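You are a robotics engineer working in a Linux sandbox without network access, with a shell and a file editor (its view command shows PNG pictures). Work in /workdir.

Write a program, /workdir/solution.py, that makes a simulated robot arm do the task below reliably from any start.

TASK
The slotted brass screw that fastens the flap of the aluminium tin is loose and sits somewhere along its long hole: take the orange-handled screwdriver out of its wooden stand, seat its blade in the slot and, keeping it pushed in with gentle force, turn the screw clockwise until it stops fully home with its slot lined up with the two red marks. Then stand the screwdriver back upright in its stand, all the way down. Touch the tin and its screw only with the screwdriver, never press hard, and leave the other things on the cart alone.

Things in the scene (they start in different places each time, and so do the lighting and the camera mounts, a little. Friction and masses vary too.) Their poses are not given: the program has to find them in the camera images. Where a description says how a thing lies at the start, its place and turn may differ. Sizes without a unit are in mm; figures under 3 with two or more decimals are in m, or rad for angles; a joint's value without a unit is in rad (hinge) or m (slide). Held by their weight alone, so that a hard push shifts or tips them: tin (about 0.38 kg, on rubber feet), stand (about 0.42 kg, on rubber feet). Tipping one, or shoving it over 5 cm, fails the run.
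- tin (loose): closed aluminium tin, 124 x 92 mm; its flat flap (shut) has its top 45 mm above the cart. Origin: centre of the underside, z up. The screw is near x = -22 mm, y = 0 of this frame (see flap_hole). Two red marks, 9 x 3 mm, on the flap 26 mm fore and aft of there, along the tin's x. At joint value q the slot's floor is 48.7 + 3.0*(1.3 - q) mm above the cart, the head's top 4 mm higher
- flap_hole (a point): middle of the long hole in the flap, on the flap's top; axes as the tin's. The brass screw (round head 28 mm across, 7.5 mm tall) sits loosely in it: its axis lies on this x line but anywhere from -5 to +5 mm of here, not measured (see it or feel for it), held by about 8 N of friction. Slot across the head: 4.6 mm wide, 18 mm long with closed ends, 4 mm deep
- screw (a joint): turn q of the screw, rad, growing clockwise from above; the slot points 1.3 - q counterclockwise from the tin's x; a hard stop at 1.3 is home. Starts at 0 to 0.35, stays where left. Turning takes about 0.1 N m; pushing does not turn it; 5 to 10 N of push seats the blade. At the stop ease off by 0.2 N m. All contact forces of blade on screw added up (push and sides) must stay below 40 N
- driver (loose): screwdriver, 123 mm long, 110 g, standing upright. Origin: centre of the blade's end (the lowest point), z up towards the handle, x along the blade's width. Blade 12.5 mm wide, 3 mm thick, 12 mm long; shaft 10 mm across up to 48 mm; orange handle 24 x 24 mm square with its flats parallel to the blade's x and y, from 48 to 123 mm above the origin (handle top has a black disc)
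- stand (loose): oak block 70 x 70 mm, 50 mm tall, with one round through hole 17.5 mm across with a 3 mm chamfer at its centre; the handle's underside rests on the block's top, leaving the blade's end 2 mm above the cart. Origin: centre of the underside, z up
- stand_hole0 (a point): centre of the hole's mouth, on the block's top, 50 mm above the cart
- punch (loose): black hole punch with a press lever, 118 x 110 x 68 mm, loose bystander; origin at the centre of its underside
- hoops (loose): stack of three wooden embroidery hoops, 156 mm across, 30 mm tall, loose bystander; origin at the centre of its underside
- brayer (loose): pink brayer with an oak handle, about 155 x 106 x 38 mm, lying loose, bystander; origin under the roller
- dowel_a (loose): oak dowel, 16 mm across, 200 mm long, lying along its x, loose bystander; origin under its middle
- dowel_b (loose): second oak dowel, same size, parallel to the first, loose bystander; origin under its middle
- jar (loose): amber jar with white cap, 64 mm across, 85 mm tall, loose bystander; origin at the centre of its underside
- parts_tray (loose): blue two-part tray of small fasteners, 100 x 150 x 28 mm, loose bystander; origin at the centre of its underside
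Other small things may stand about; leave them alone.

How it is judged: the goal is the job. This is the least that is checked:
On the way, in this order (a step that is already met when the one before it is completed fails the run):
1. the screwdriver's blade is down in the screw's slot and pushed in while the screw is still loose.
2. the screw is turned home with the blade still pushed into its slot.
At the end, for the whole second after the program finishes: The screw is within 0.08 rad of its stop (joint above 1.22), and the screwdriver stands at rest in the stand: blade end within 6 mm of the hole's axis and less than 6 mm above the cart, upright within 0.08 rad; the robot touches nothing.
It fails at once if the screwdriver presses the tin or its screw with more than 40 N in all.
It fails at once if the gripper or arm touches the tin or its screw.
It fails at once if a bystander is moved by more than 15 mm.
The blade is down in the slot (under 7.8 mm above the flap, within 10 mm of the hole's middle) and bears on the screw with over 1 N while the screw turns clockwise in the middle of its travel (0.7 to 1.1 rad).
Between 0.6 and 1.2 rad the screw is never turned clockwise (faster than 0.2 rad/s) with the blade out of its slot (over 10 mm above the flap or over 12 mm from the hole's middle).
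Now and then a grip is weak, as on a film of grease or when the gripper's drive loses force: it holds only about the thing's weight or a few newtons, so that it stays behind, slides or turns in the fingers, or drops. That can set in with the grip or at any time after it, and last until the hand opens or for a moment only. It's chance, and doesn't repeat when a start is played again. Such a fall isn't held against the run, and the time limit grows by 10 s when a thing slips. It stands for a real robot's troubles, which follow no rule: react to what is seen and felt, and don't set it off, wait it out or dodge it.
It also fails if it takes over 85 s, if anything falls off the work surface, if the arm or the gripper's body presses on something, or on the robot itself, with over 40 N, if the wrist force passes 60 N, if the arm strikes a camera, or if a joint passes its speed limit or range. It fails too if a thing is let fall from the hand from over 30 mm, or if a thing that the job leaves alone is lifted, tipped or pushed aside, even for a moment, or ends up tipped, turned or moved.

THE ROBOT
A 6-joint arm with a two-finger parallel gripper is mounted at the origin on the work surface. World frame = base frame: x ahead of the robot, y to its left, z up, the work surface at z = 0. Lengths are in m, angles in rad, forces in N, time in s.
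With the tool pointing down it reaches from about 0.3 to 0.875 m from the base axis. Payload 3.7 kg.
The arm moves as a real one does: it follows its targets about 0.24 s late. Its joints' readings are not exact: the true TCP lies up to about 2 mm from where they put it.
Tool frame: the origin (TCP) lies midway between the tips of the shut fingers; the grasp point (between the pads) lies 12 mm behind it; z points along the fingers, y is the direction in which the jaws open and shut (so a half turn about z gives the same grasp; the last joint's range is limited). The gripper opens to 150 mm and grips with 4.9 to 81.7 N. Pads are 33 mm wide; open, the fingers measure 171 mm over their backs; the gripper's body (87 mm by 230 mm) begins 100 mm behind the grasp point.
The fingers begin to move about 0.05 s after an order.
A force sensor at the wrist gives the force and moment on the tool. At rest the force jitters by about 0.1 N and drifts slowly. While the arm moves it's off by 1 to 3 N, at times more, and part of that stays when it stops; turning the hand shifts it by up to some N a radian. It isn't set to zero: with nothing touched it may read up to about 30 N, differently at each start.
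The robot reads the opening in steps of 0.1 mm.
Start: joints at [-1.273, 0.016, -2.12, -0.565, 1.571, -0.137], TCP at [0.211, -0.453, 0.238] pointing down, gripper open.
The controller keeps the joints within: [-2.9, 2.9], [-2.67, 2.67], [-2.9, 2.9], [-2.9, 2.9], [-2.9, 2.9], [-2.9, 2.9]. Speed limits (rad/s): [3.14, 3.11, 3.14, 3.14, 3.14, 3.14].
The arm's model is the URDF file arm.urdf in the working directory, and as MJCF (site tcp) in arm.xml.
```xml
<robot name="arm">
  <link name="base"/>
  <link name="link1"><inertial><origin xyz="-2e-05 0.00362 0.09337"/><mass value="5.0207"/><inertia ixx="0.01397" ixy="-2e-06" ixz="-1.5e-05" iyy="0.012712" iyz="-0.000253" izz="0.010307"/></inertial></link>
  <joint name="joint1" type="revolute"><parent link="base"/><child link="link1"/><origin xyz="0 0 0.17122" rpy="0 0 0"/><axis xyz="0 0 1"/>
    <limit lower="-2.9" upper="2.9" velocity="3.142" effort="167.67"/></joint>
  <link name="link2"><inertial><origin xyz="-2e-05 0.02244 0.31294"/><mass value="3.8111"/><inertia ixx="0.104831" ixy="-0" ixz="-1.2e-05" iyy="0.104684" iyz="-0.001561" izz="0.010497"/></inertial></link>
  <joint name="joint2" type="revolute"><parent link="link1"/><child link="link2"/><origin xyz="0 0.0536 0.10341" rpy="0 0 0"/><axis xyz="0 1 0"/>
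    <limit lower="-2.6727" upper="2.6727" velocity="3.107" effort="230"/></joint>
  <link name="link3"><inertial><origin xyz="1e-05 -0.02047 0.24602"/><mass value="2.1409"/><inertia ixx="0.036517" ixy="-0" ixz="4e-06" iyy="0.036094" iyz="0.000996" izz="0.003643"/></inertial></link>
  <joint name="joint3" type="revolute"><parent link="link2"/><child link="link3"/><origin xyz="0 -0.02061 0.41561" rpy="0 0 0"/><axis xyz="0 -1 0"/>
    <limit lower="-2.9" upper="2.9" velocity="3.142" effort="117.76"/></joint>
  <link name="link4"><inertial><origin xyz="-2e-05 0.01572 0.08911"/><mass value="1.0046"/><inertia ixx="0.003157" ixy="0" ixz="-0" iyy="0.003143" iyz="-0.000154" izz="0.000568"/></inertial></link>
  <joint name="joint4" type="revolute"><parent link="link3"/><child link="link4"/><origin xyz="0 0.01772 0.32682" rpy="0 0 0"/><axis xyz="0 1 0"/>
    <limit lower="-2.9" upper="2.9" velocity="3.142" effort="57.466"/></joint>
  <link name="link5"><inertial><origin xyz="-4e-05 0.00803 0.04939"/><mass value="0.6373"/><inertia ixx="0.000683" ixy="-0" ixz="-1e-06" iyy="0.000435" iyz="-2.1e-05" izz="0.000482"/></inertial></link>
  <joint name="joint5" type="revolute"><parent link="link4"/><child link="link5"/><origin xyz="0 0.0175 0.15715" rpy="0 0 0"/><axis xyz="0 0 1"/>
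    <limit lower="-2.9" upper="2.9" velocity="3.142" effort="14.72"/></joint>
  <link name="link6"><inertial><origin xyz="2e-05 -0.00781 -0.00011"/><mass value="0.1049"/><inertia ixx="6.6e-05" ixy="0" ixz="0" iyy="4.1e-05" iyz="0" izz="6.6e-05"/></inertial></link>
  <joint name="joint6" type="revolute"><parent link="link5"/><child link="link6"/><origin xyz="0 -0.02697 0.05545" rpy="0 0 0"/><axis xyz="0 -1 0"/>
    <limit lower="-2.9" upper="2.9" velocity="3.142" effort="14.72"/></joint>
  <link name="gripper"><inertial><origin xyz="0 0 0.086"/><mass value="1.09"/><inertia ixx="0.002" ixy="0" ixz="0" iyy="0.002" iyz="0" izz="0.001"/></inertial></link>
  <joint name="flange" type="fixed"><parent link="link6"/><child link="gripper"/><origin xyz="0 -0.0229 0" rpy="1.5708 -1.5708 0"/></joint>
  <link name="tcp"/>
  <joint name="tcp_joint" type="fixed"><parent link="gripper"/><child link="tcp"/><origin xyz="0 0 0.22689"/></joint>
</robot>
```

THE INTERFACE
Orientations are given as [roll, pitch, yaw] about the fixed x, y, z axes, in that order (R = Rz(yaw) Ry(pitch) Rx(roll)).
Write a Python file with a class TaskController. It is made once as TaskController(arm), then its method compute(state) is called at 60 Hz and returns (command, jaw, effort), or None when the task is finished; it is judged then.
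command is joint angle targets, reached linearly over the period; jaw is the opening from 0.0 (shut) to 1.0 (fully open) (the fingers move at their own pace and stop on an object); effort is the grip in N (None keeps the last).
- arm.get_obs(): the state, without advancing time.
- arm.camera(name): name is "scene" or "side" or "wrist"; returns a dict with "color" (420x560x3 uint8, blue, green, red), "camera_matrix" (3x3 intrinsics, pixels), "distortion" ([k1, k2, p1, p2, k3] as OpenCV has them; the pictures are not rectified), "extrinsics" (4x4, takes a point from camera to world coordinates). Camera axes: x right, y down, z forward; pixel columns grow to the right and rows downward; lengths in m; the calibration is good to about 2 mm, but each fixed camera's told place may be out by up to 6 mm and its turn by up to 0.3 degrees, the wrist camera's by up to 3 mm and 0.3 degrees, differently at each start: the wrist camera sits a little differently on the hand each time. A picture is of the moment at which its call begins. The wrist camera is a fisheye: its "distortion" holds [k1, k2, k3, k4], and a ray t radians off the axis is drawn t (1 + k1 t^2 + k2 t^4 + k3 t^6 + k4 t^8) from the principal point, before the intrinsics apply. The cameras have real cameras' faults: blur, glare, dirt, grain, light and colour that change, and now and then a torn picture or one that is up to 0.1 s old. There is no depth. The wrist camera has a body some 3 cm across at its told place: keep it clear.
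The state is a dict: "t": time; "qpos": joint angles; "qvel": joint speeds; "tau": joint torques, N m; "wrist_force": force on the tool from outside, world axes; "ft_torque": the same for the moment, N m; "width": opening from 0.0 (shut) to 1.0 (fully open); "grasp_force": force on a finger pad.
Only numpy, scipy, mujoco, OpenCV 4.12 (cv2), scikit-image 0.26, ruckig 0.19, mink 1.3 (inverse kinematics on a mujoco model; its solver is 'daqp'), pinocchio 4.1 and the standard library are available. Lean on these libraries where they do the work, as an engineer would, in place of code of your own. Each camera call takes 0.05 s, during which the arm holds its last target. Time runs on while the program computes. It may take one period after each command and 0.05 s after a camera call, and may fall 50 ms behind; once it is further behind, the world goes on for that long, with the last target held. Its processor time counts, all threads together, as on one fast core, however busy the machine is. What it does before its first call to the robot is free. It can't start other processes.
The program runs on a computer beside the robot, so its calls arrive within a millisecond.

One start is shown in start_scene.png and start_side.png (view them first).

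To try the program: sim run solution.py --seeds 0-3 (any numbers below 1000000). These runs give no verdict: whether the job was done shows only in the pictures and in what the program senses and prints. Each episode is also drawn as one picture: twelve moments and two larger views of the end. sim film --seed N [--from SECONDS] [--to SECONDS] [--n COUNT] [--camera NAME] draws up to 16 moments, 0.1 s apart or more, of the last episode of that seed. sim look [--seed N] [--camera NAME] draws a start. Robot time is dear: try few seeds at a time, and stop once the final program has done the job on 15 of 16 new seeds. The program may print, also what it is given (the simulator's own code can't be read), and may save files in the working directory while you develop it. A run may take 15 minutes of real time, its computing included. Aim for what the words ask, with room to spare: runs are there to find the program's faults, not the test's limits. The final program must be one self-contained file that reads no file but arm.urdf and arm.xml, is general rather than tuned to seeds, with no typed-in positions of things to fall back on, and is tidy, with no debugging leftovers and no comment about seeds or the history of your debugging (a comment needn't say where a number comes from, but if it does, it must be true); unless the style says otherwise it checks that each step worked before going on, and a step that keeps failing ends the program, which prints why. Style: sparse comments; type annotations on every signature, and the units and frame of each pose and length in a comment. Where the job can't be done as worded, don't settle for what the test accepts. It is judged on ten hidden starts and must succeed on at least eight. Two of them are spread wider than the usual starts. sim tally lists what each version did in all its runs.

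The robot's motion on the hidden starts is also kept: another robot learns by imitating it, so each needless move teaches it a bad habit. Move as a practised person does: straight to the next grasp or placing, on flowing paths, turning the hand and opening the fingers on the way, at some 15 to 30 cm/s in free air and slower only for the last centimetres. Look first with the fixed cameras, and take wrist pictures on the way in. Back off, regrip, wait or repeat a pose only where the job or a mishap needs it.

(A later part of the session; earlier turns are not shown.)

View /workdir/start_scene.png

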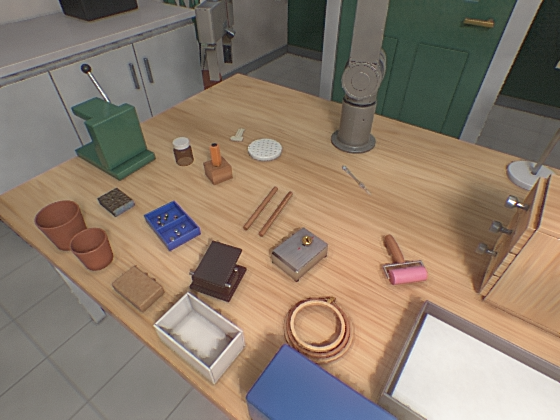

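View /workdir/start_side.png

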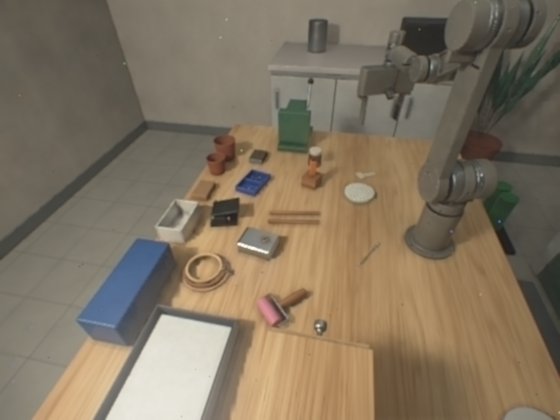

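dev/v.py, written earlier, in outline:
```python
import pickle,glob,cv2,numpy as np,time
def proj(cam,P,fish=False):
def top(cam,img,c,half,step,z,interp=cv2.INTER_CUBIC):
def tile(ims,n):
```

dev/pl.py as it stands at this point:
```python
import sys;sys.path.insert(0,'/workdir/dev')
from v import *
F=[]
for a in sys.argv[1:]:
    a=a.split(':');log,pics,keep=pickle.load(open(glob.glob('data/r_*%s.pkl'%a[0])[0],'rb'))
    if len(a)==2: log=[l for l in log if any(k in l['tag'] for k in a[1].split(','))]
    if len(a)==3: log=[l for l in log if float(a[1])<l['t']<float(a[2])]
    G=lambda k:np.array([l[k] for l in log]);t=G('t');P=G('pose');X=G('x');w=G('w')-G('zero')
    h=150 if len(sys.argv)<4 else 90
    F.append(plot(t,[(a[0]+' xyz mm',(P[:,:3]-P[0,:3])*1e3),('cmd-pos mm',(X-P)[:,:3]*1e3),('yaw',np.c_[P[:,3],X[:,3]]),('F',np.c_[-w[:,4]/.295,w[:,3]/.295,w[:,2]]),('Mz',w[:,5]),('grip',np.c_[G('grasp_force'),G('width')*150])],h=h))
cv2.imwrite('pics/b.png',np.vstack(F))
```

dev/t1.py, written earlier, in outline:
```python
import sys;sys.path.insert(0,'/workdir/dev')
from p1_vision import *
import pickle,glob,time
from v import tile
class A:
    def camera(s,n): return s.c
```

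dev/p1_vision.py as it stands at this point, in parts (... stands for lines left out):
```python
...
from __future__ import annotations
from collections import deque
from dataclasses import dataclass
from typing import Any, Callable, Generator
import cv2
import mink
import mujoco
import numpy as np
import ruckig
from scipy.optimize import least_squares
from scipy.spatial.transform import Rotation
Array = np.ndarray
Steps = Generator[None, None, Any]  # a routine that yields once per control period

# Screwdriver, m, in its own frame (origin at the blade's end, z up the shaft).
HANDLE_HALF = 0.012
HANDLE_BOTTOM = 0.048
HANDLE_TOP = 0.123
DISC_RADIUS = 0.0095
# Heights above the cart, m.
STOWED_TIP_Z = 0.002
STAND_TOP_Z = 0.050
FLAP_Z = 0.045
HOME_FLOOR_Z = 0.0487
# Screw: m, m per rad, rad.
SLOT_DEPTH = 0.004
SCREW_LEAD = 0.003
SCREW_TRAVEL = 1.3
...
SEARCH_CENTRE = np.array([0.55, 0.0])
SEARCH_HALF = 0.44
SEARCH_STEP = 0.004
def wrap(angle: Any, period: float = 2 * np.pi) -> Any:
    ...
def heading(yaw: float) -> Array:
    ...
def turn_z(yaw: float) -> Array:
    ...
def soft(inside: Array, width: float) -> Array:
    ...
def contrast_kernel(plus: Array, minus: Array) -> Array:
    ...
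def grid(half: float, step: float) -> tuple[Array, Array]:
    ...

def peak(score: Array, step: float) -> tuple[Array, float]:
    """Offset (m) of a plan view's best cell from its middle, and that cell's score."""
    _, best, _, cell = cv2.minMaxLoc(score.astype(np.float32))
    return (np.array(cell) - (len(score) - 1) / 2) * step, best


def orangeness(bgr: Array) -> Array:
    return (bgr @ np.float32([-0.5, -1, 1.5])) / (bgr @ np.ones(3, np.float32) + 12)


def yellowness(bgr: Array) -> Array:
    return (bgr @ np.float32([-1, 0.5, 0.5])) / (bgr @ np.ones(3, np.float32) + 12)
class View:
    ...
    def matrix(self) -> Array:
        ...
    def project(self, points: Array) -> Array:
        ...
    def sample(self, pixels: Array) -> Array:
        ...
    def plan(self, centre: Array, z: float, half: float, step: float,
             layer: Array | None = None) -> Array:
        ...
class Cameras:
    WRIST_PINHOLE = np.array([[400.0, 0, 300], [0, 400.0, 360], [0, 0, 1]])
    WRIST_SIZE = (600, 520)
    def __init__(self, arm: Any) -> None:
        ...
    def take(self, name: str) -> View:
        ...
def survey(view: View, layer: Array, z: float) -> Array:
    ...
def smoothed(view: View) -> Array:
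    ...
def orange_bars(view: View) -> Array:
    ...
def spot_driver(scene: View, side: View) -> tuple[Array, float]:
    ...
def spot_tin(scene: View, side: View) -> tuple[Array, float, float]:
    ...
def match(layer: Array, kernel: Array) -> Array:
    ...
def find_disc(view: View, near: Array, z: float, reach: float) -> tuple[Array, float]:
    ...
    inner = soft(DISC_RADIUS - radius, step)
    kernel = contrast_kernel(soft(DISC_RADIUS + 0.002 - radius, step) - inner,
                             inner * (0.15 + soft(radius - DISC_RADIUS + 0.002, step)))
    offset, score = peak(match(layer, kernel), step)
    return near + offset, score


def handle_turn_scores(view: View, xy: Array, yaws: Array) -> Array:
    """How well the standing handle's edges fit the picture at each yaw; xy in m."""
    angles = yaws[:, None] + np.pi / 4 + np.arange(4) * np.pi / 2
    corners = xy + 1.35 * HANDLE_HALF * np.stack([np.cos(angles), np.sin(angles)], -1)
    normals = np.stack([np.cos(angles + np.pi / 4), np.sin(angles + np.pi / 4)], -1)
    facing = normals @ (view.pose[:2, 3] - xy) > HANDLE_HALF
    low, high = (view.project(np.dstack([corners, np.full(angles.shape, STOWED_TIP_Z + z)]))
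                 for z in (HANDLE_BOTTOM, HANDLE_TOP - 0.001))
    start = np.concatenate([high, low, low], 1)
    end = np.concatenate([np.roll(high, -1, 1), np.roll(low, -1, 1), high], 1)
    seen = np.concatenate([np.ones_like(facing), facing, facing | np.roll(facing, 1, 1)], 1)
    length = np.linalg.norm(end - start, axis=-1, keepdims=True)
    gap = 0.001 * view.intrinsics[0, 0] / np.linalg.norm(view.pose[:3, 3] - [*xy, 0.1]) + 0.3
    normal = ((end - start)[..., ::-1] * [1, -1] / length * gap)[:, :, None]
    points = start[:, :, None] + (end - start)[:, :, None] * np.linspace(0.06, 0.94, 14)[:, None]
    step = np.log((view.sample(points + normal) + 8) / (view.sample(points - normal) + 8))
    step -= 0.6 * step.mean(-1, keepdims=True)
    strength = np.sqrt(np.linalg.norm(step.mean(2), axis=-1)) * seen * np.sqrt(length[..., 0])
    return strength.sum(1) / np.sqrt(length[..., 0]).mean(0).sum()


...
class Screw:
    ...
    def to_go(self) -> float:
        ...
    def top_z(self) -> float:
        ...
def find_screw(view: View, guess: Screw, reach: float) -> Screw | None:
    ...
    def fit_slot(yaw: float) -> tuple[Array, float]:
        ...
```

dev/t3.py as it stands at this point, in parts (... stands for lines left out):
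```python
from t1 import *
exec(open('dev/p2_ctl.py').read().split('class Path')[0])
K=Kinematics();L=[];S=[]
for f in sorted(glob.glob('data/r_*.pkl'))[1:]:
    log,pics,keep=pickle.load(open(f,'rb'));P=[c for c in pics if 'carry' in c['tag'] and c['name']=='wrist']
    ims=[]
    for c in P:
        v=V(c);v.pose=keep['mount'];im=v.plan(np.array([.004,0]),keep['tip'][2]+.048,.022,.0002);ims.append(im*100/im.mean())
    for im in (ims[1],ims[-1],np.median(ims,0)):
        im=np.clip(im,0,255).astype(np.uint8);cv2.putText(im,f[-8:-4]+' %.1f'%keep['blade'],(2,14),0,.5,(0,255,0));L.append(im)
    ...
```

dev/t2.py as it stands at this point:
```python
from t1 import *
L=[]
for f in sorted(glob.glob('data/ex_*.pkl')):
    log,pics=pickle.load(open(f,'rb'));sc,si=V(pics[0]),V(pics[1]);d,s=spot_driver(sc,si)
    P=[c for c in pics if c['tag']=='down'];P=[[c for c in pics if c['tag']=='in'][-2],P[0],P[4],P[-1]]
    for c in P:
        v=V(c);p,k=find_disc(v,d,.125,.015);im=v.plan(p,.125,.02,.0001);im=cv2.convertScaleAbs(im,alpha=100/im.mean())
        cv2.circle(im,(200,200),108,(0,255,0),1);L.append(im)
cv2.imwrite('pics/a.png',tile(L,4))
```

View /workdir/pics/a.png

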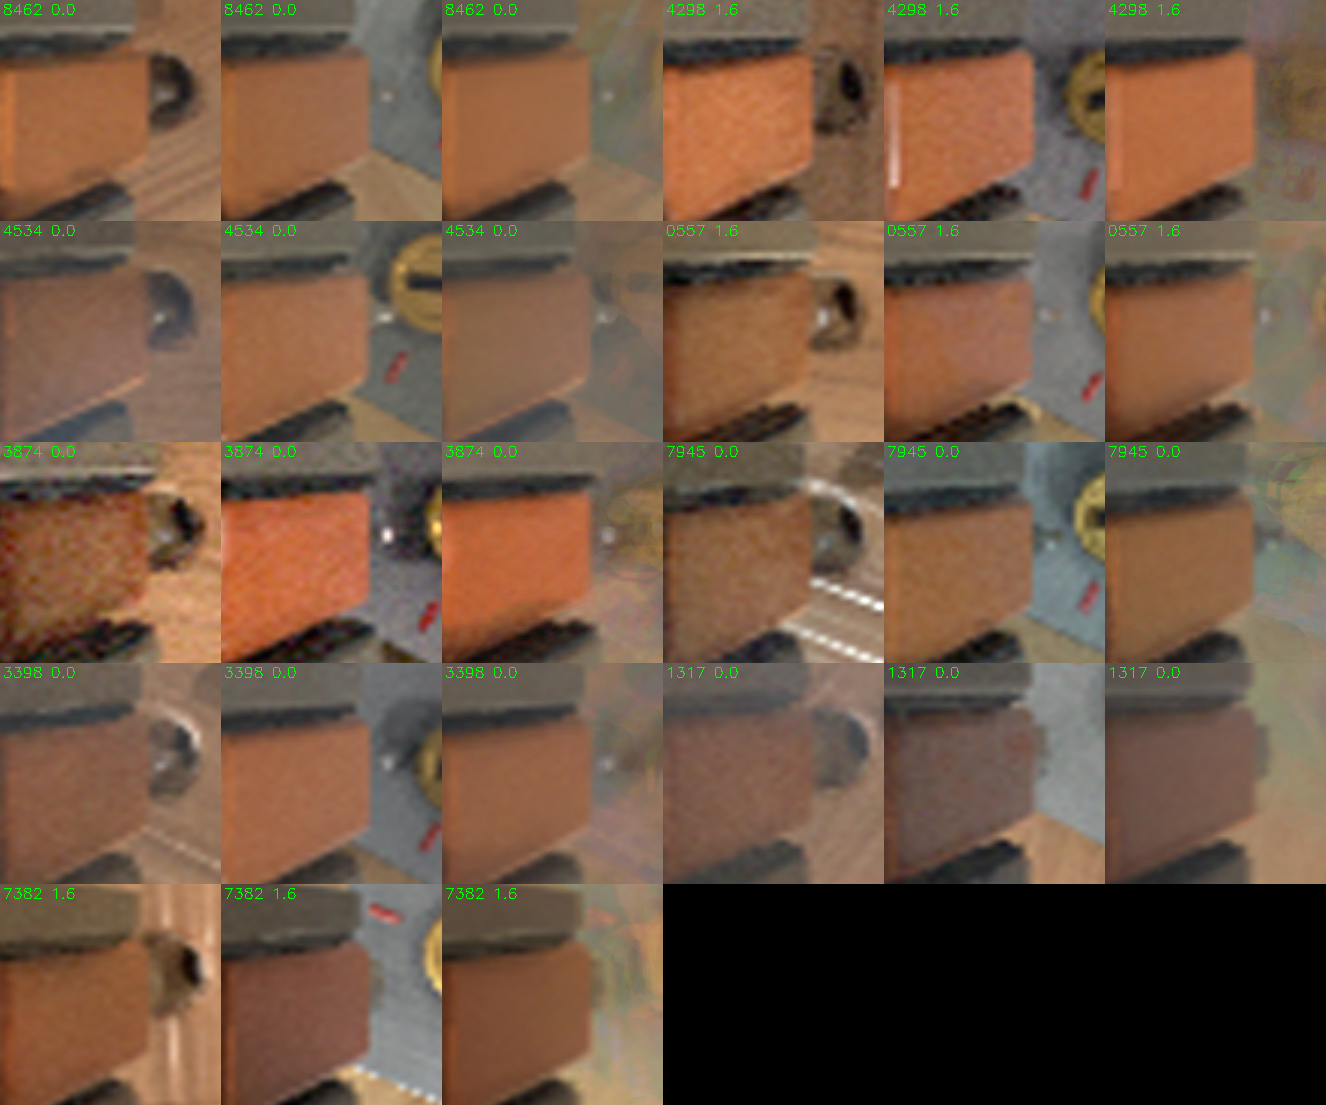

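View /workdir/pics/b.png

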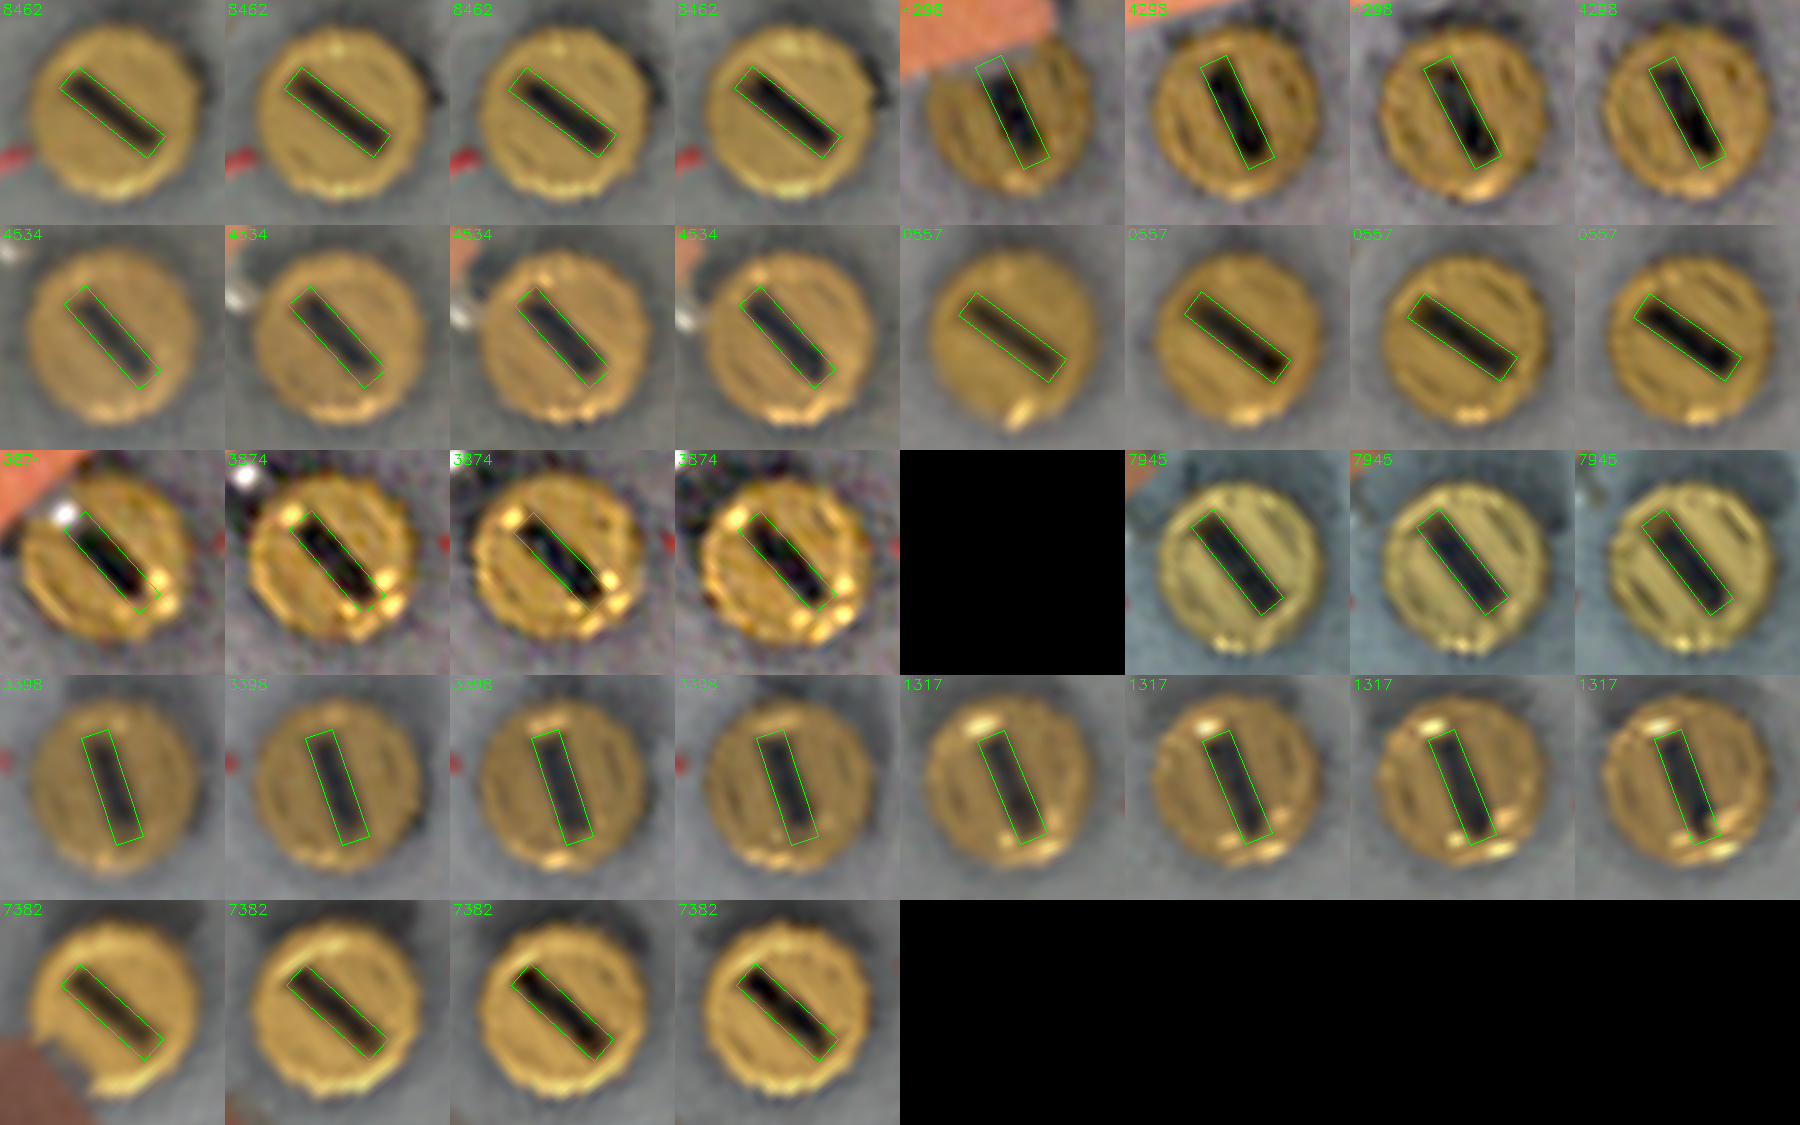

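```bash
cd /workdir; cat > dev/pl3.py <<'E'
import sys;sys.path.insert(0,'/workdir/dev')
from v import *
np.set_printoptions(precision=3,suppress=True,linewidth=150)
F=[]
for a in sys.argv[1:]:
    log,pics,keep=pickle.load(open(glob.glob('data/r_*%s.pkl'%a)[0],'rb'))
    G=lambda k:np.array([l[k] for l in log]);t=G('t');P=G('pose');w=G('w');tag=G('tag');tau=G('tau')[:,5];v=G('qvel')[:,5]
    free=(P[:,2]>.135)&(t<t[tag=='seat'][0]);y=P[:,3]
    B=np.c_[y*0+1,np.sin(y),np.cos(y)];c=np.linalg.solve(B[free].T@B[free]+np.diag([0,.3,.3]),B[free].T@w[free]);r=w-B@c
    after=(tag=='stow/until')&(P[:,2]>.135)
    print(a,y[free].min().round(2),y[free].max().round(2),y[after].mean().round(2),'after',r[after].mean(0)[2:],'naive',(w-G('zero'))[after].mean(0)[2:])
    m=np.array([k=='turn' or k=='turn/until' for k in tag]);m&=t>t[np.array(['seat' in k for k in tag])][-1]
    acc=np.gradient(cv2.blur(v[:,None],(1,5))[:,0],t)
    sm=lambda x:np.convolve(x,np.ones(5)/5)[:len(x)]
    F.append(plot(t[m],[(a+' Mz-fit, tau6 net',np.c_[sm(r[:,5]),np.clip(sm(tau-.133*acc-.17-.1*v),-.05,.3),np.clip(v/4,0,1)][m])],h=230,w=900))
cv2.imwrite('pics/b.png',tile(F,2))
E
python3 dev/pl3.py 8462 4534 4298 3874 7945 3398 7382;  cp pics/b.png pics/c.png; python3 dev/pl.py 1317:9:16
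```

View /workdir/pics/c.png

View /workdir/pics/b.png

```text
8462 -1.14 0.73 -0.66 after [-0.763  0.023 -0.004  0.001] naive [0.383 0.084 0.036 0.016]
4534 -1.14 0.84 -0.57 after [-0.193 -0.002  0.002 -0.001] naive [0.608 0.01  0.024 0.028]
4298 -1.14 1.31 -1.77 after [-0.052  0.051 -0.016  0.002] naive [0.597 0.02  0.018 0.012]
Traceback (most recent call last):
  File "/workdir/dev/pl3.py", line 15, in <module>
    F.append(plot(t[m],[(a+' Mz-fit, tau6 net',np.c_[sm(r[:,5]),np.clip(sm(tau-.133*acc-.17-.1*v),-.05,.3),np.clip(v/4,0,1)][m])],h=230,w=900))
             ~~~~^^^^^^^^^^^^^^^^^^^^^^^^^^^^^^^^^^^^^^^^^^^^^^^^^^^^^^^^^^^^^^^^^^^^^^^^^^^^^^^^^^^^^^^^^^^^^^^^^^^^^^^^^^^^^^^^^^^^^^^^^^^^^
  File "/workdir/dev/v.py", line 37, in plot
    Y=np.asarray(Y,float).reshape(len(t),-1);im=np.full((h,w,3),255,np.uint8);lo,hi=np.nanmin(Y),np.nanmax(Y)+1e-9
ValueError: cannot reshape array of size 0 into shape (0,newaxis)
```

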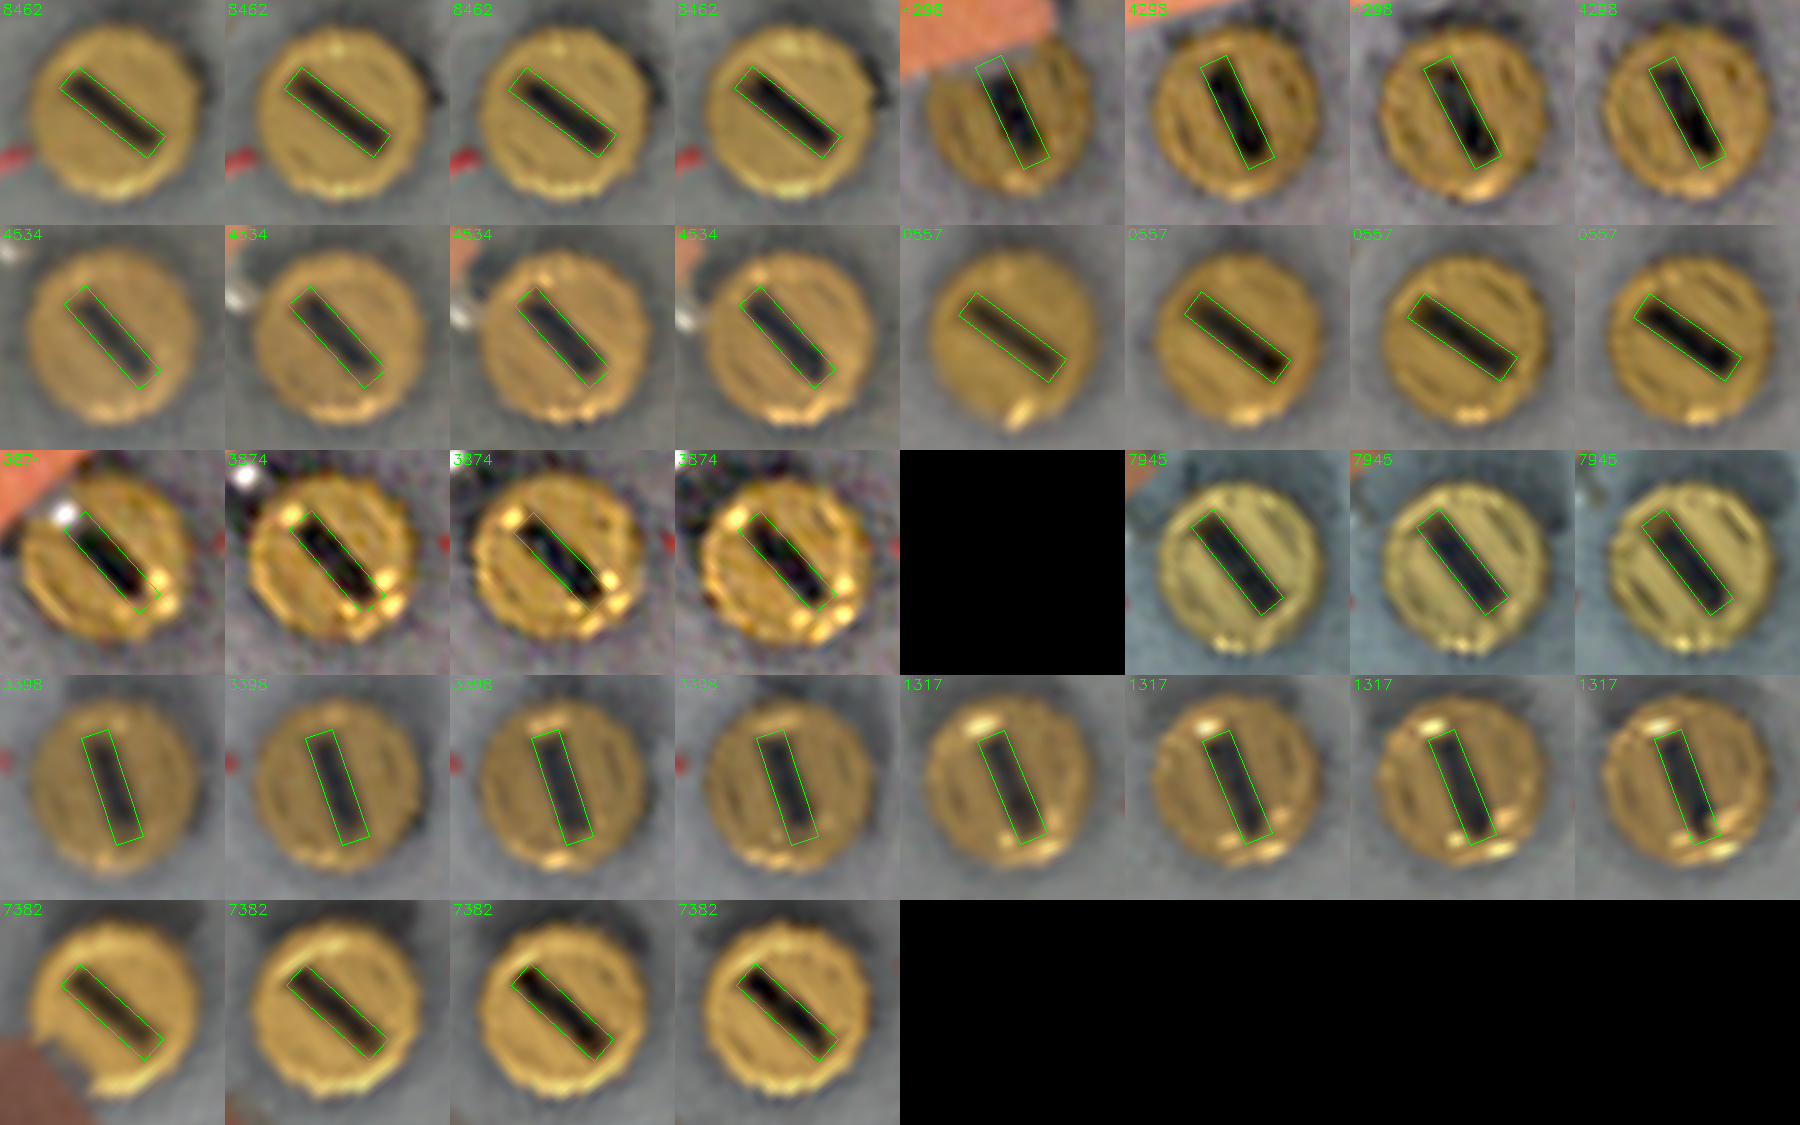

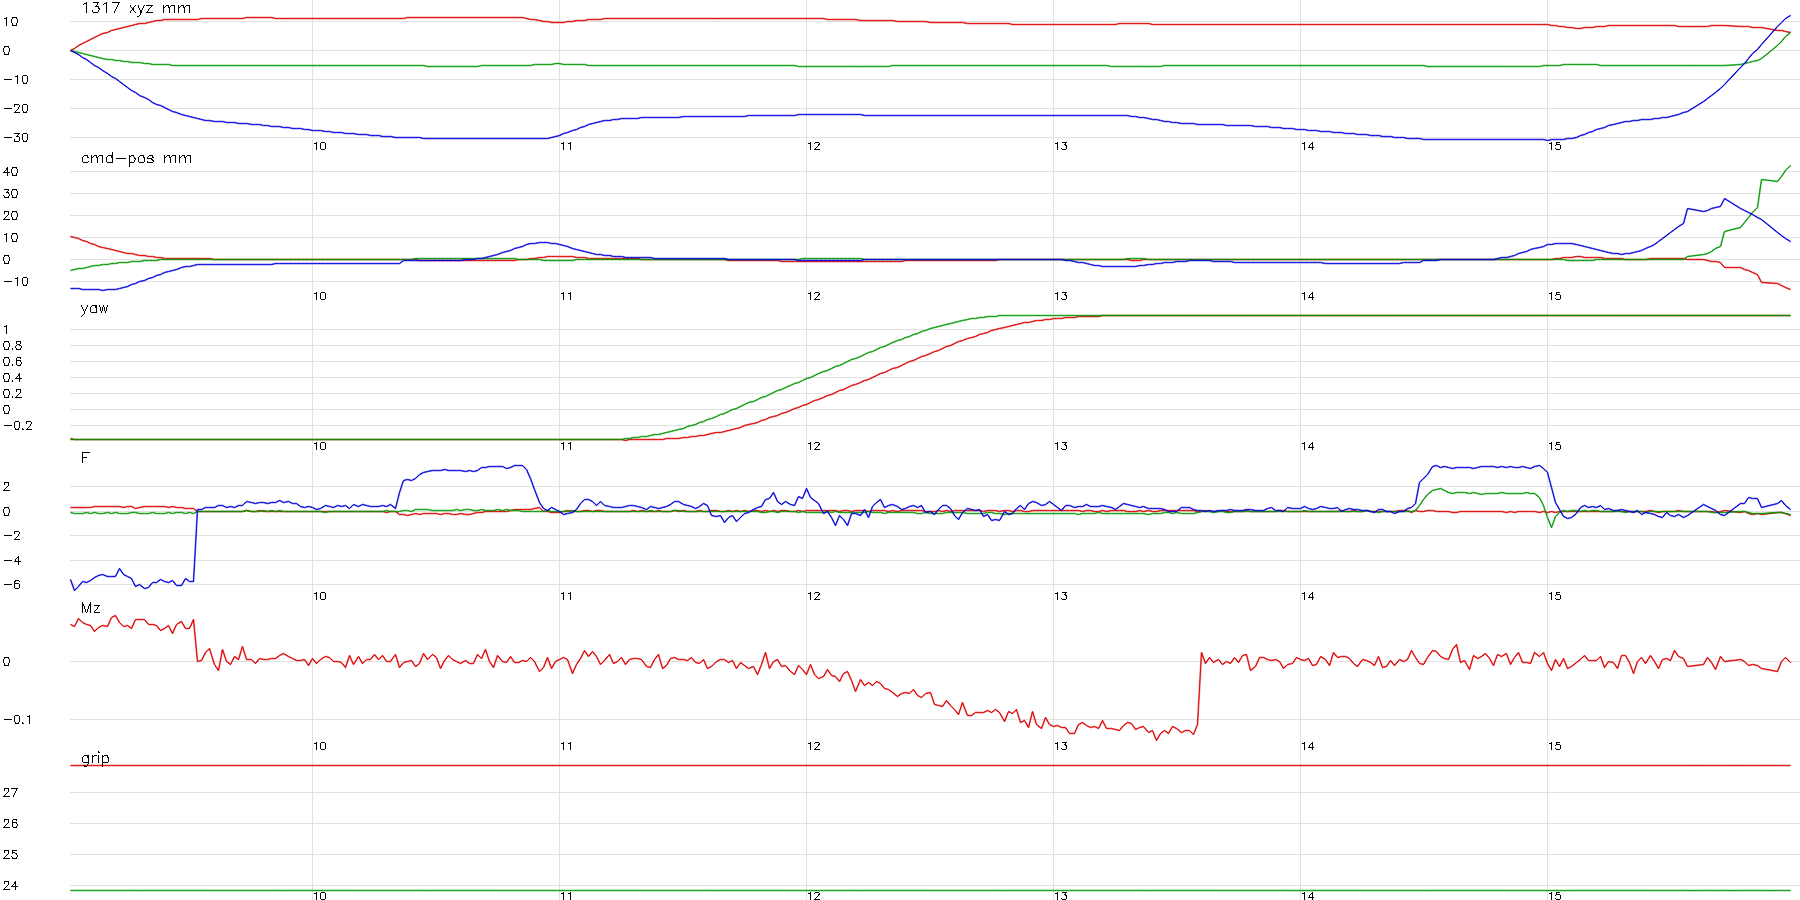

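```bash
cd /workdir; sed -i "s/m=np.array(\[k=='turn' or k=='turn\/until' for k in tag\])/m=np.array(['turn' in k for k in tag])/" dev/pl3.py; python3 dev/pl3.py 8462 4534 4298 3874 7945 3398 7382 && cp pics/b.png pics/c.png; python3 - <<'E'
import pickle,glob,numpy as np
log,pics,keep=pickle.load(open(glob.glob('data/r_*1317.pkl')[0],'rb'))
print([(round(l['t'],2),round(l['grasp_force'],1)) for l in log if 5<l['t']<9][::6])
E
```

View /workdir/pics/c.png

```text
8462 -1.14 0.73 -0.66 after [-0.763  0.023 -0.004  0.001] naive [0.383 0.084 0.036 0.016]
4534 -1.14 0.84 -0.57 after [-0.193 -0.002  0.002 -0.001] naive [0.608 0.01  0.024 0.028]
4298 -1.14 1.31 -1.77 after [-0.052  0.051 -0.016  0.002] naive [0.597 0.02  0.018 0.012]
3874 -1.14 0.91 -0.61 after [-0.517 -0.018 -0.005 -0.002] naive [ 0.573  0.071 -0.74  -0.442]
7945 -1.14 0.91 -0.51 after [-0.727 -0.017  0.001  0.   ] naive [ 0.411 -0.048 -0.171 -0.082]
3398 -1.14 1.29 -0.06 after [-0.021 -0.012  0.006 -0.007] naive [ 0.489 -0.001  0.013 -0.045]
7382 -1.36 -0.65 -1.87 after [-0.893 -0.03   0.034  0.082] naive [-0.093  0.181 -0.116  0.054]
[(5.02, 0.0), (5.12, 1.1), (5.22, 69.9), (5.37, 34.8), (5.47, 28.0), (5.57, 27.9), (5.67, 27.9), (5.77, 27.9), (5.87, 27.9), (5.97, 27.9), (6.07, 27.9), (6.27, 27.9), (6.47, 27.9), (6.67, 27.9), (6.87, 27.9), (7.07, 27.9), (7.27, 27.9), (7.47, 27.9), (7.67, 27.9), (7.87, 27.9), (8.07, 27.9), (8.22, 27.9), (8.37, 27.9), (8.57, 27.9), (8.67, 27.9), (8.77, 27.9), (8.87, 27.9), (8.97, 27.9)]
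```

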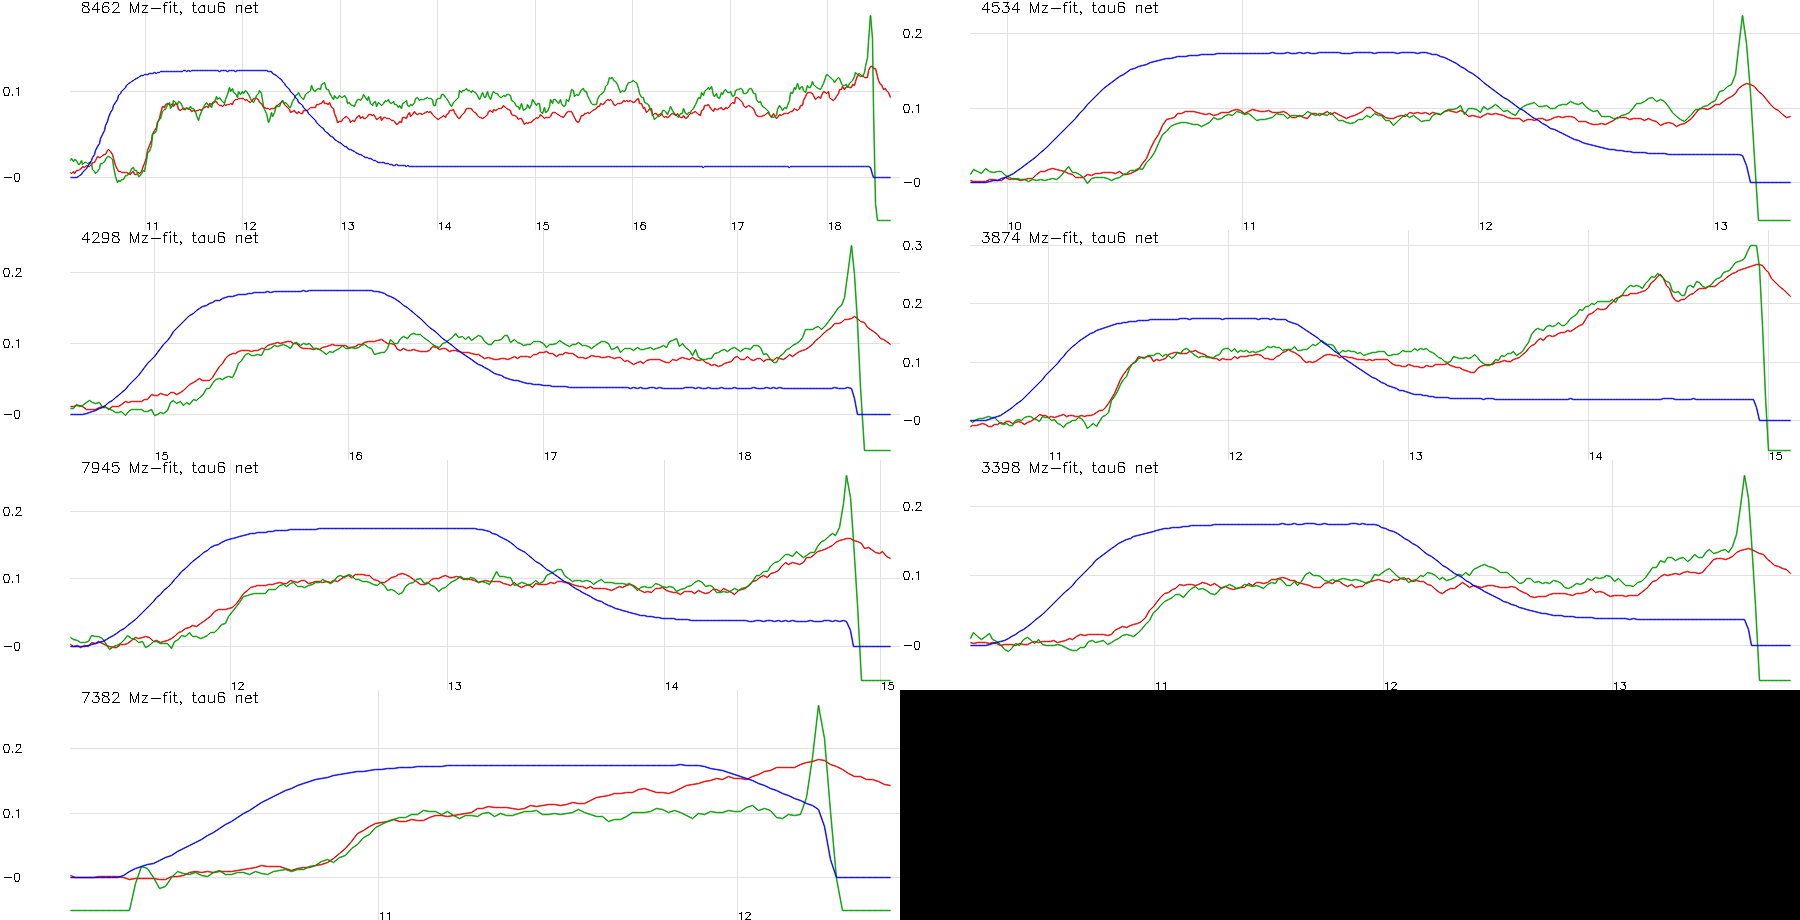

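```bash
cd /workdir; python3 - <<'E'
s=open('dev/p1_vision.py').read()
a=s.index("def peak(");b=s.index("def orangeness")
s=s[:a]+'''def summit(values: Array, index: int) -> float:
    """Sub-cell position of the maximum at `index`."""
    if not 0 < index < len(values) - 1:
        return float(index)
    before, best, after = values[index - 1:index + 2]
    return index + float((after - before) / (2 * (2 * best - before - after) + 1e-12))


def peak(score: Array, step: float) -> tuple[Array, float]:
    """Offset (m) of a plan view's maximum from its middle, and the score there."""
    row, col = np.unravel_index(score.argmax(), score.shape)
    cell = np.array([summit(score[row], col), summit(score[:, col], row)])
    return (cell - (len(score) - 1) / 2) * step, float(score[row, col])


'''+s[b:]
s=s.replace("def handle_turn_scores",'''def find_hole(view: View, near: Array, reach: float) -> tuple[Array, float]:
    """xy (m) of the stand's empty hole within `reach` of `near`, and its contrast."""
    step, half = 0.0005, 0.015
    radius = np.hypot(*grid(half, step))
    plan = view.plan(near, STAND_TOP_Z - 0.002, half + reach, step)
    layer = np.log(plan[..., 2] + 8)
    layer = np.clip(layer - np.median(layer), -0.35, 0.1)
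    inner = soft(0.009 - radius, step)
    offset, score = peak(match(layer, contrast_kernel(soft(0.014 - radius, step) - inner, inner)), step)
    return near + offset, score


def find_handle_foot(view: View, near: Array, z: float, reach: float) -> float:
    """x (m, hand frame) of the held handle's axis at its lower end, from its near edge there."""
    step = 0.0003
    plan = view.plan(near + [FOOT_EDGE, 0], z, max(reach, 0.008), step)
    middle = len(plan) // 2
    strip = plan[middle - 26:middle + 27].mean(0)
    fall = -np.gradient(cv2.GaussianBlur(orangeness(strip)[None], (0, 0), 2)[0])
    return near[0] + (summit(fall, int(fall.argmax())) - middle) * step


def blade_patch(view: View, tip: Array) -> Array:
    """Log brightness round the spot where a blade lying along the hand's x pokes out past the handle."""
    return np.log(view.plan(tip[:2] + [0.0065, 0], tip[2] + 0.006, 0.007, 0.0004).mean(2) + 8)


def blade_glint(patches: list[Array]) -> float:
    """Strength of the glint that the blade's edge shows if it faces the wrist camera."""
    spots = np.median([cv2.GaussianBlur(p, (0, 0), 1.5) - cv2.GaussianBlur(p, (0, 0), 5) for p in patches], 0)
    DBG.append(peak(spots[12:-12, 12:-12],.4)[0])
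    return float(spots[12:-12, 12:-12].max())


def handle_turn_scores''')
s=s.replace("DISC_RADIUS = 0.0095","DISC_RADIUS = 0.0095\nFOOT_EDGE = 0.0113  # the handle's rounded lower edge as the wrist camera sees it")
open('dev/p1_vision.py','w').write(s)
E
cat > dev/t4.py <<'E'
from t1 import *
L=[];S=[]
for f in sorted(glob.glob('data/r_*.pkl'))[1:]:
    log,pics,keep=pickle.load(open(f,'rb'));P=[c for c in pics if 'carry' in c['tag'] and c['name']=='wrist']
    z=keep['tip'][2];R=[];B=[]
    for c in P:
        v=V(c);v.pose=keep['mount'];d,k=find_disc(v,np.zeros(2),z+.123,.008);x=find_handle_foot(v,d,z+.048,.008);R.append([*d,x]);B.append(blade_patch(v,np.r_[d,z]))
    R=np.array(R)*1e3
    print(f[-8:-4],'disc,foot',np.median(R,0).round(2),R.std(0).round(2),'glint',np.array([blade_glint(B[:n]) for n in (2,3,5,8,99)]).round(3),DBG[-1].round(2))
    b=np.median(B,0);S.append(cv2.resize(np.clip(128+300*(b-b.mean()),0,255).astype(np.uint8),None,fx=5,fy=5))
    for c in [c for c in pics if 'stow' in c['tag']][:-1][-6:]:
        v=V(c);h,k=find_hole(v,keep['hole'],.012);print('     ',((h-keep['hole'])*1e3).round(1),round(k,2),end='')
        im=v.plan(h,.048,.02,.0003);im=cv2.convertScaleAbs(im,alpha=110/im.mean());cv2.circle(im,(67,67),29,(0,255,0));L.append(im)
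    print()
cv2.imwrite('pics/a.png',tile(L,12));cv2.imwrite('pics/b.png',tile(S,9))
E
python3 dev/t4.py
```

```text
8462 disc,foot [-0.3  -1.25  0.33] [0.03 0.04 0.09] glint [0.273 0.21  0.182 0.156 0.152] [-1.56  1.27]
      [-0.7  2.8] 0.22      [-2.4  2.6] 0.24      [-3.4  2.4] 0.22      [-3.3  2.4] 0.24      [-1.1  2.1] 0.24      [-1.1  1.6] 0.26
4298 disc,foot [ 0.23 -0.32  0.58] [0.03 0.03 0.11] glint [0.125 0.11  0.046 0.035 0.022] [ 0.29 -0.8 ]
      [12.  -5.2] 0.14      [-6.5  2.7] 0.16      [-10.2   6. ] 0.13      [ 0.8 -1.7] 0.21      [ 0.2 -0.1] 0.24      [-0.1 -0.7] 0.23
4534 disc,foot [-0.56 -0.96  0.27] [0.05 0.04 0.13] glint [0.212 0.171 0.165 0.154 0.171] [-2.4   0.97]
      [-1.6  0.9] 0.23      [-1.1  1.4] 0.24      [-1.   1.1] 0.26      [-0.6  1. ] 0.26      [-0.6  0.8] 0.28      [0.8 0.7] 0.27
0557 disc,foot [-0.2  -0.59  0.3 ] [0.11 0.08 0.15] glint [0.301 0.292 0.175 0.107 0.106] [-2.4   0.36]
      [ 0.7 -0.2] 0.23      [-0.2 -1.1] 0.23      [-3.5 -1.8] 0.23      [-0.8 -1.8] 0.24      [-0.9 -1.5] 0.22      [-0.2 -1.9] 0.27
3874 disc,foot [-0.4  -1.43  0.38] [0.07 0.07 0.13] glint [0.242 0.211 0.151 0.174 0.263] [-1.28  0.88]
      [ 0.4 -1.8] 0.2      [-0.6 -1.3] 0.21      [-1.5  0.5] 0.24      [ 0.8 -0.4] 0.24      [ 1.  -0.5] 0.26      [ 1.2 -0.7] 0.28
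7945 disc,foot [-0.36  0.66  0.32] [0.06 0.12 0.07] glint [0.135 0.165 0.119 0.09  0.086] [-1.98  0.88]
      [2.  1.5] 0.19      [1.5 1.9] 0.23      [2.1 1.1] 0.27      [1.5 1.4] 0.3      [1.5 0.7] 0.28      [2.1 1. ] 0.27
3398 disc,foot [-0.23  0.88  0.43] [0.07 0.08 0.11] glint [0.153 0.175 0.175 0.168 0.156] [-2.4   0.21]
      [-2.7  0.8] 0.24      [-3.   0.8] 0.23      [-2.8  0.8] 0.25      [-0.1  1. ] 0.27      [0.9 0.7] 0.26      [1.4 1.8] 0.26
1317 disc,foot [-0.61 -1.52  0.49] [0.13 0.05 0.17] glint [0.048 0.024 0.025 0.032 0.042] [-0.41 -2.4 ]
      [5.2 1.6] 0.24      [4.7 2.2] 0.23      [4.9 1.9] 0.23      [6.1 1.2] 0.21      [5.8 0. ] 0.22      [4.8 2.4] 0.24
7382 disc,foot [0.38 1.48 0.22] [0.14 0.05 0.09] glint [0.059 0.039 0.077 0.036 0.044] [-1.52 -1.41]
      [0.9 0.3] 0.21      [-0.5  1.1] 0.22      [-1.8 -0.6] 0.21      [-2.  -0.6] 0.24      [-1.4 -1. ] 0.24      [-1.6 -1.3] 0.28
```

View /workdir/pics/a.png

View /workdir/pics/b.png

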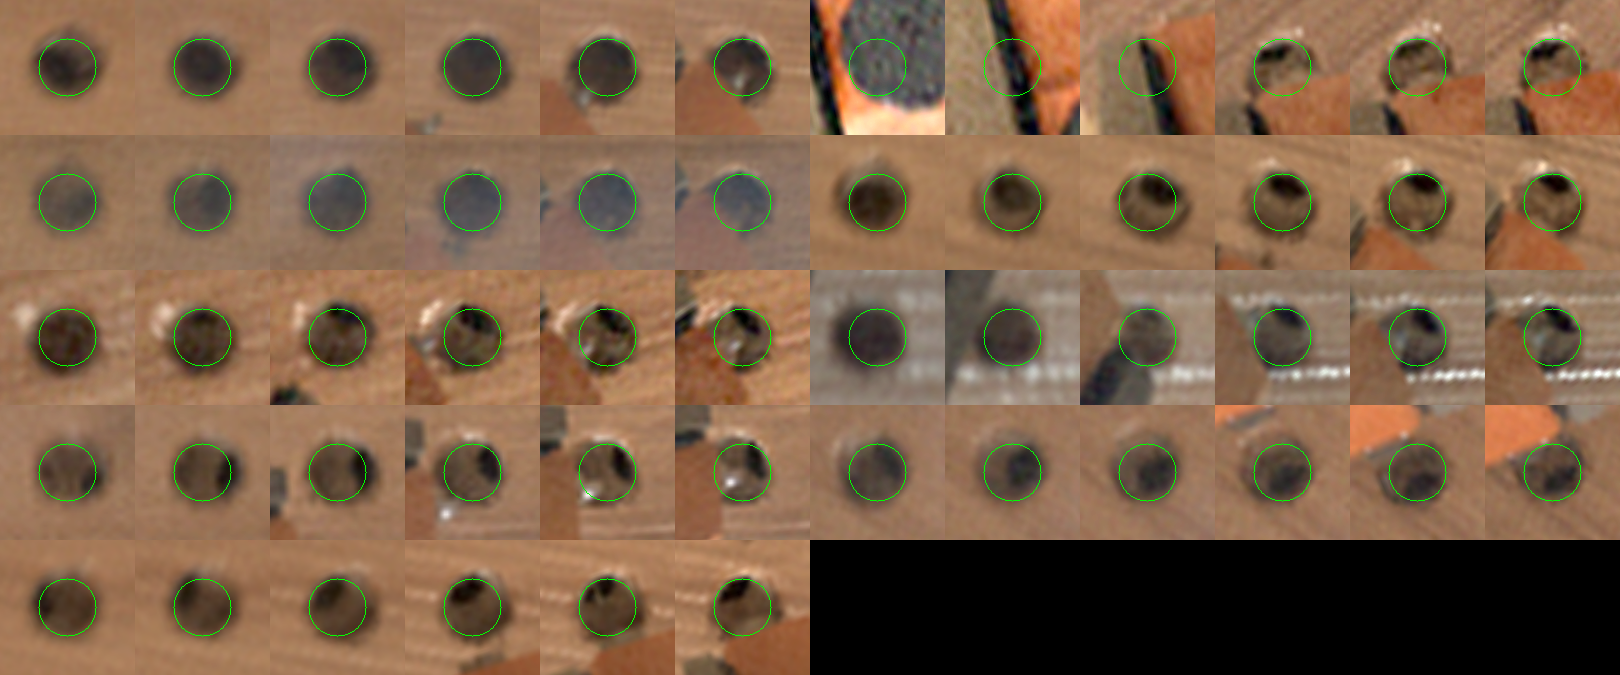

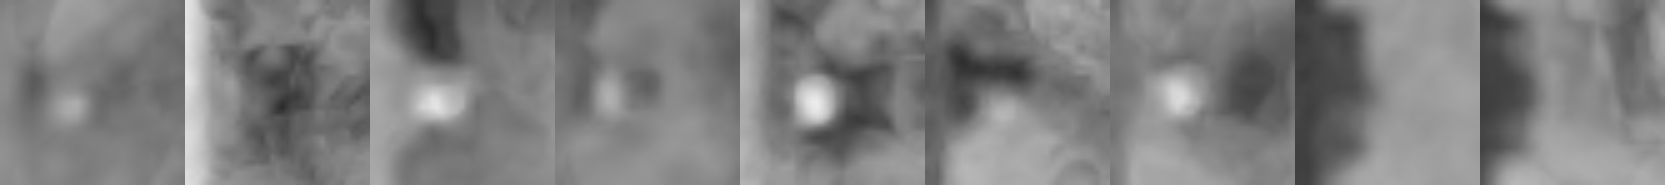

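```bash
cd /workdir; cat > dev/t5.py <<'E'
from t1 import *
for a in '8462 4534 3874 7945 3398 4298 7382'.split():
    log,pics,keep=pickle.load(open(glob.glob('data/r_*%s.pkl'%a)[0],'rb'));P=[c for c in pics if 'carry' in c['tag'] and c['name']=='wrist']
    G=lambda k:np.array([l[k] for l in log]);t=G('t');X=G('pose');w=G('w')-G('zero');tag=G('tag')
    i0=np.where(['seat' in k for k in tag])[0][-1]-30;y0=X[i0,3];R=turn_z(y0)[:2,:2]
    v=V(P[-2]);v.pose=keep['mount'];d,k=find_disc(v,np.zeros(2),keep['tip'][2]+.123,.008);fx=find_handle_foot(v,d,keep['tip'][2]+.048,.008)
    print(a,keep['blade'],'tip used',keep['tip'][:2]*1e3,'disc',d*1e3,'foot %.2f'%(fx*1e3))
    for da in (.1,.27,.35,.5):
        i=i0+np.argmax(X[i0:,3]<y0-da);f=turn_z(X[i,3]-y0)[:2,:2]@np.r_[-w[i,4],w[i,3]]/.295
        print('    ',da,'implied tip',(keep['tip'][:2]-(X[i,:2]-X[i0,:2])@R)*1e3,'F',f.round(1))
E
python3 dev/t5.py
```

```text
8462 0.0 tip used [-0.66 -1.2 ] disc [-0.2971 -1.2456] foot 0.30
     0.1 implied tip [-0.7558 -1.2733] F [ 1.1 -1.1]
     0.27 implied tip [-0.6528 -1.1938] F [ 0.3 -0.6]
     0.35 implied tip [-0.8962 -1.1037] F [-2.3  1.4]
     0.5 implied tip [-0.8112 -1.2084] F [-1.   0.9]
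4534 0.0 tip used [-1.05 -1.71] disc [-0.5154 -0.9539] foot 0.28
     0.1 implied tip [-1.2084 -1.5753] F [-0.1  0.2]
     0.27 implied tip [-1.2184 -1.4326] F [-0.7  0.6]
     0.35 implied tip [-1.2159 -1.4466] F [-0.5  0.8]
     0.5 implied tip [-1.24   -1.5123] F [-0.6  0.6]
3874 0.0 tip used [-0.27 -0.69] disc [-0.3234 -1.4917] foot 0.40
     0.1 implied tip [-0.4364 -0.3834] F [-0.1 -0.6]
     0.27 implied tip [-0.3693 -0.2967] F [-0.1 -2.6]
     0.35 implied tip [-0.2482 -0.1593] F [-0.3 -3.4]
     0.5 implied tip [-0.1405  0.1477] F [-1.1 -4.1]
7945 0.0 tip used [-0.66  0.15] disc [-0.303   0.5568] foot 0.32
     0.1 implied tip [-0.7469  0.308 ] F [0.5 1.9]
     0.27 implied tip [-0.962  0.025] F [0.6 3.5]
     0.35 implied tip [-0.9501 -0.1279] F [0.9 1.6]
     0.5 implied tip [-0.9697 -0.225 ] F [1.  0.7]
3398 0.0 tip used [-0.66  0.15] disc [-0.1876  0.7691] foot 0.43
     0.1 implied tip [-0.7753  0.3102] F [0.2 0.6]
     0.27 implied tip [-1.0243  0.0153] F [0.2 2.3]
     0.35 implied tip [-1.0257  0.0201] F [0.3 1.6]
     0.5 implied tip [-1.0211  0.0542] F [0.4 0.4]
4298 1.5707963267948966 tip used [-0.51 -0.66] disc [ 0.2189 -0.3612] foot 0.56
     0.1 implied tip [-0.6451 -0.7124] F [-2.5  0.5]
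     0.27 implied tip [-0.418  -0.8088] F [-3.5  0.9]
     0.35 implied tip [-0.2814 -0.8145] F [-1.5  0.7]
     0.5 implied tip [-0.2325 -0.8119] F [0.4 0.4]
7382 1.5707963267948966 tip used [-0.78  1.08] disc [0.1591 1.5184] foot 0.25
     0.1 implied tip [-0.9038  0.7615] F [-1.1  0.2]
     0.27 implied tip [-0.6768  0.6405] F [-1.1  1.5]
     0.35 implied tip [-0.6581  0.7006] F [-0.1  1.7]
     0.5 implied tip [-0.7874  0.6025] F [0.6 1.5]
```

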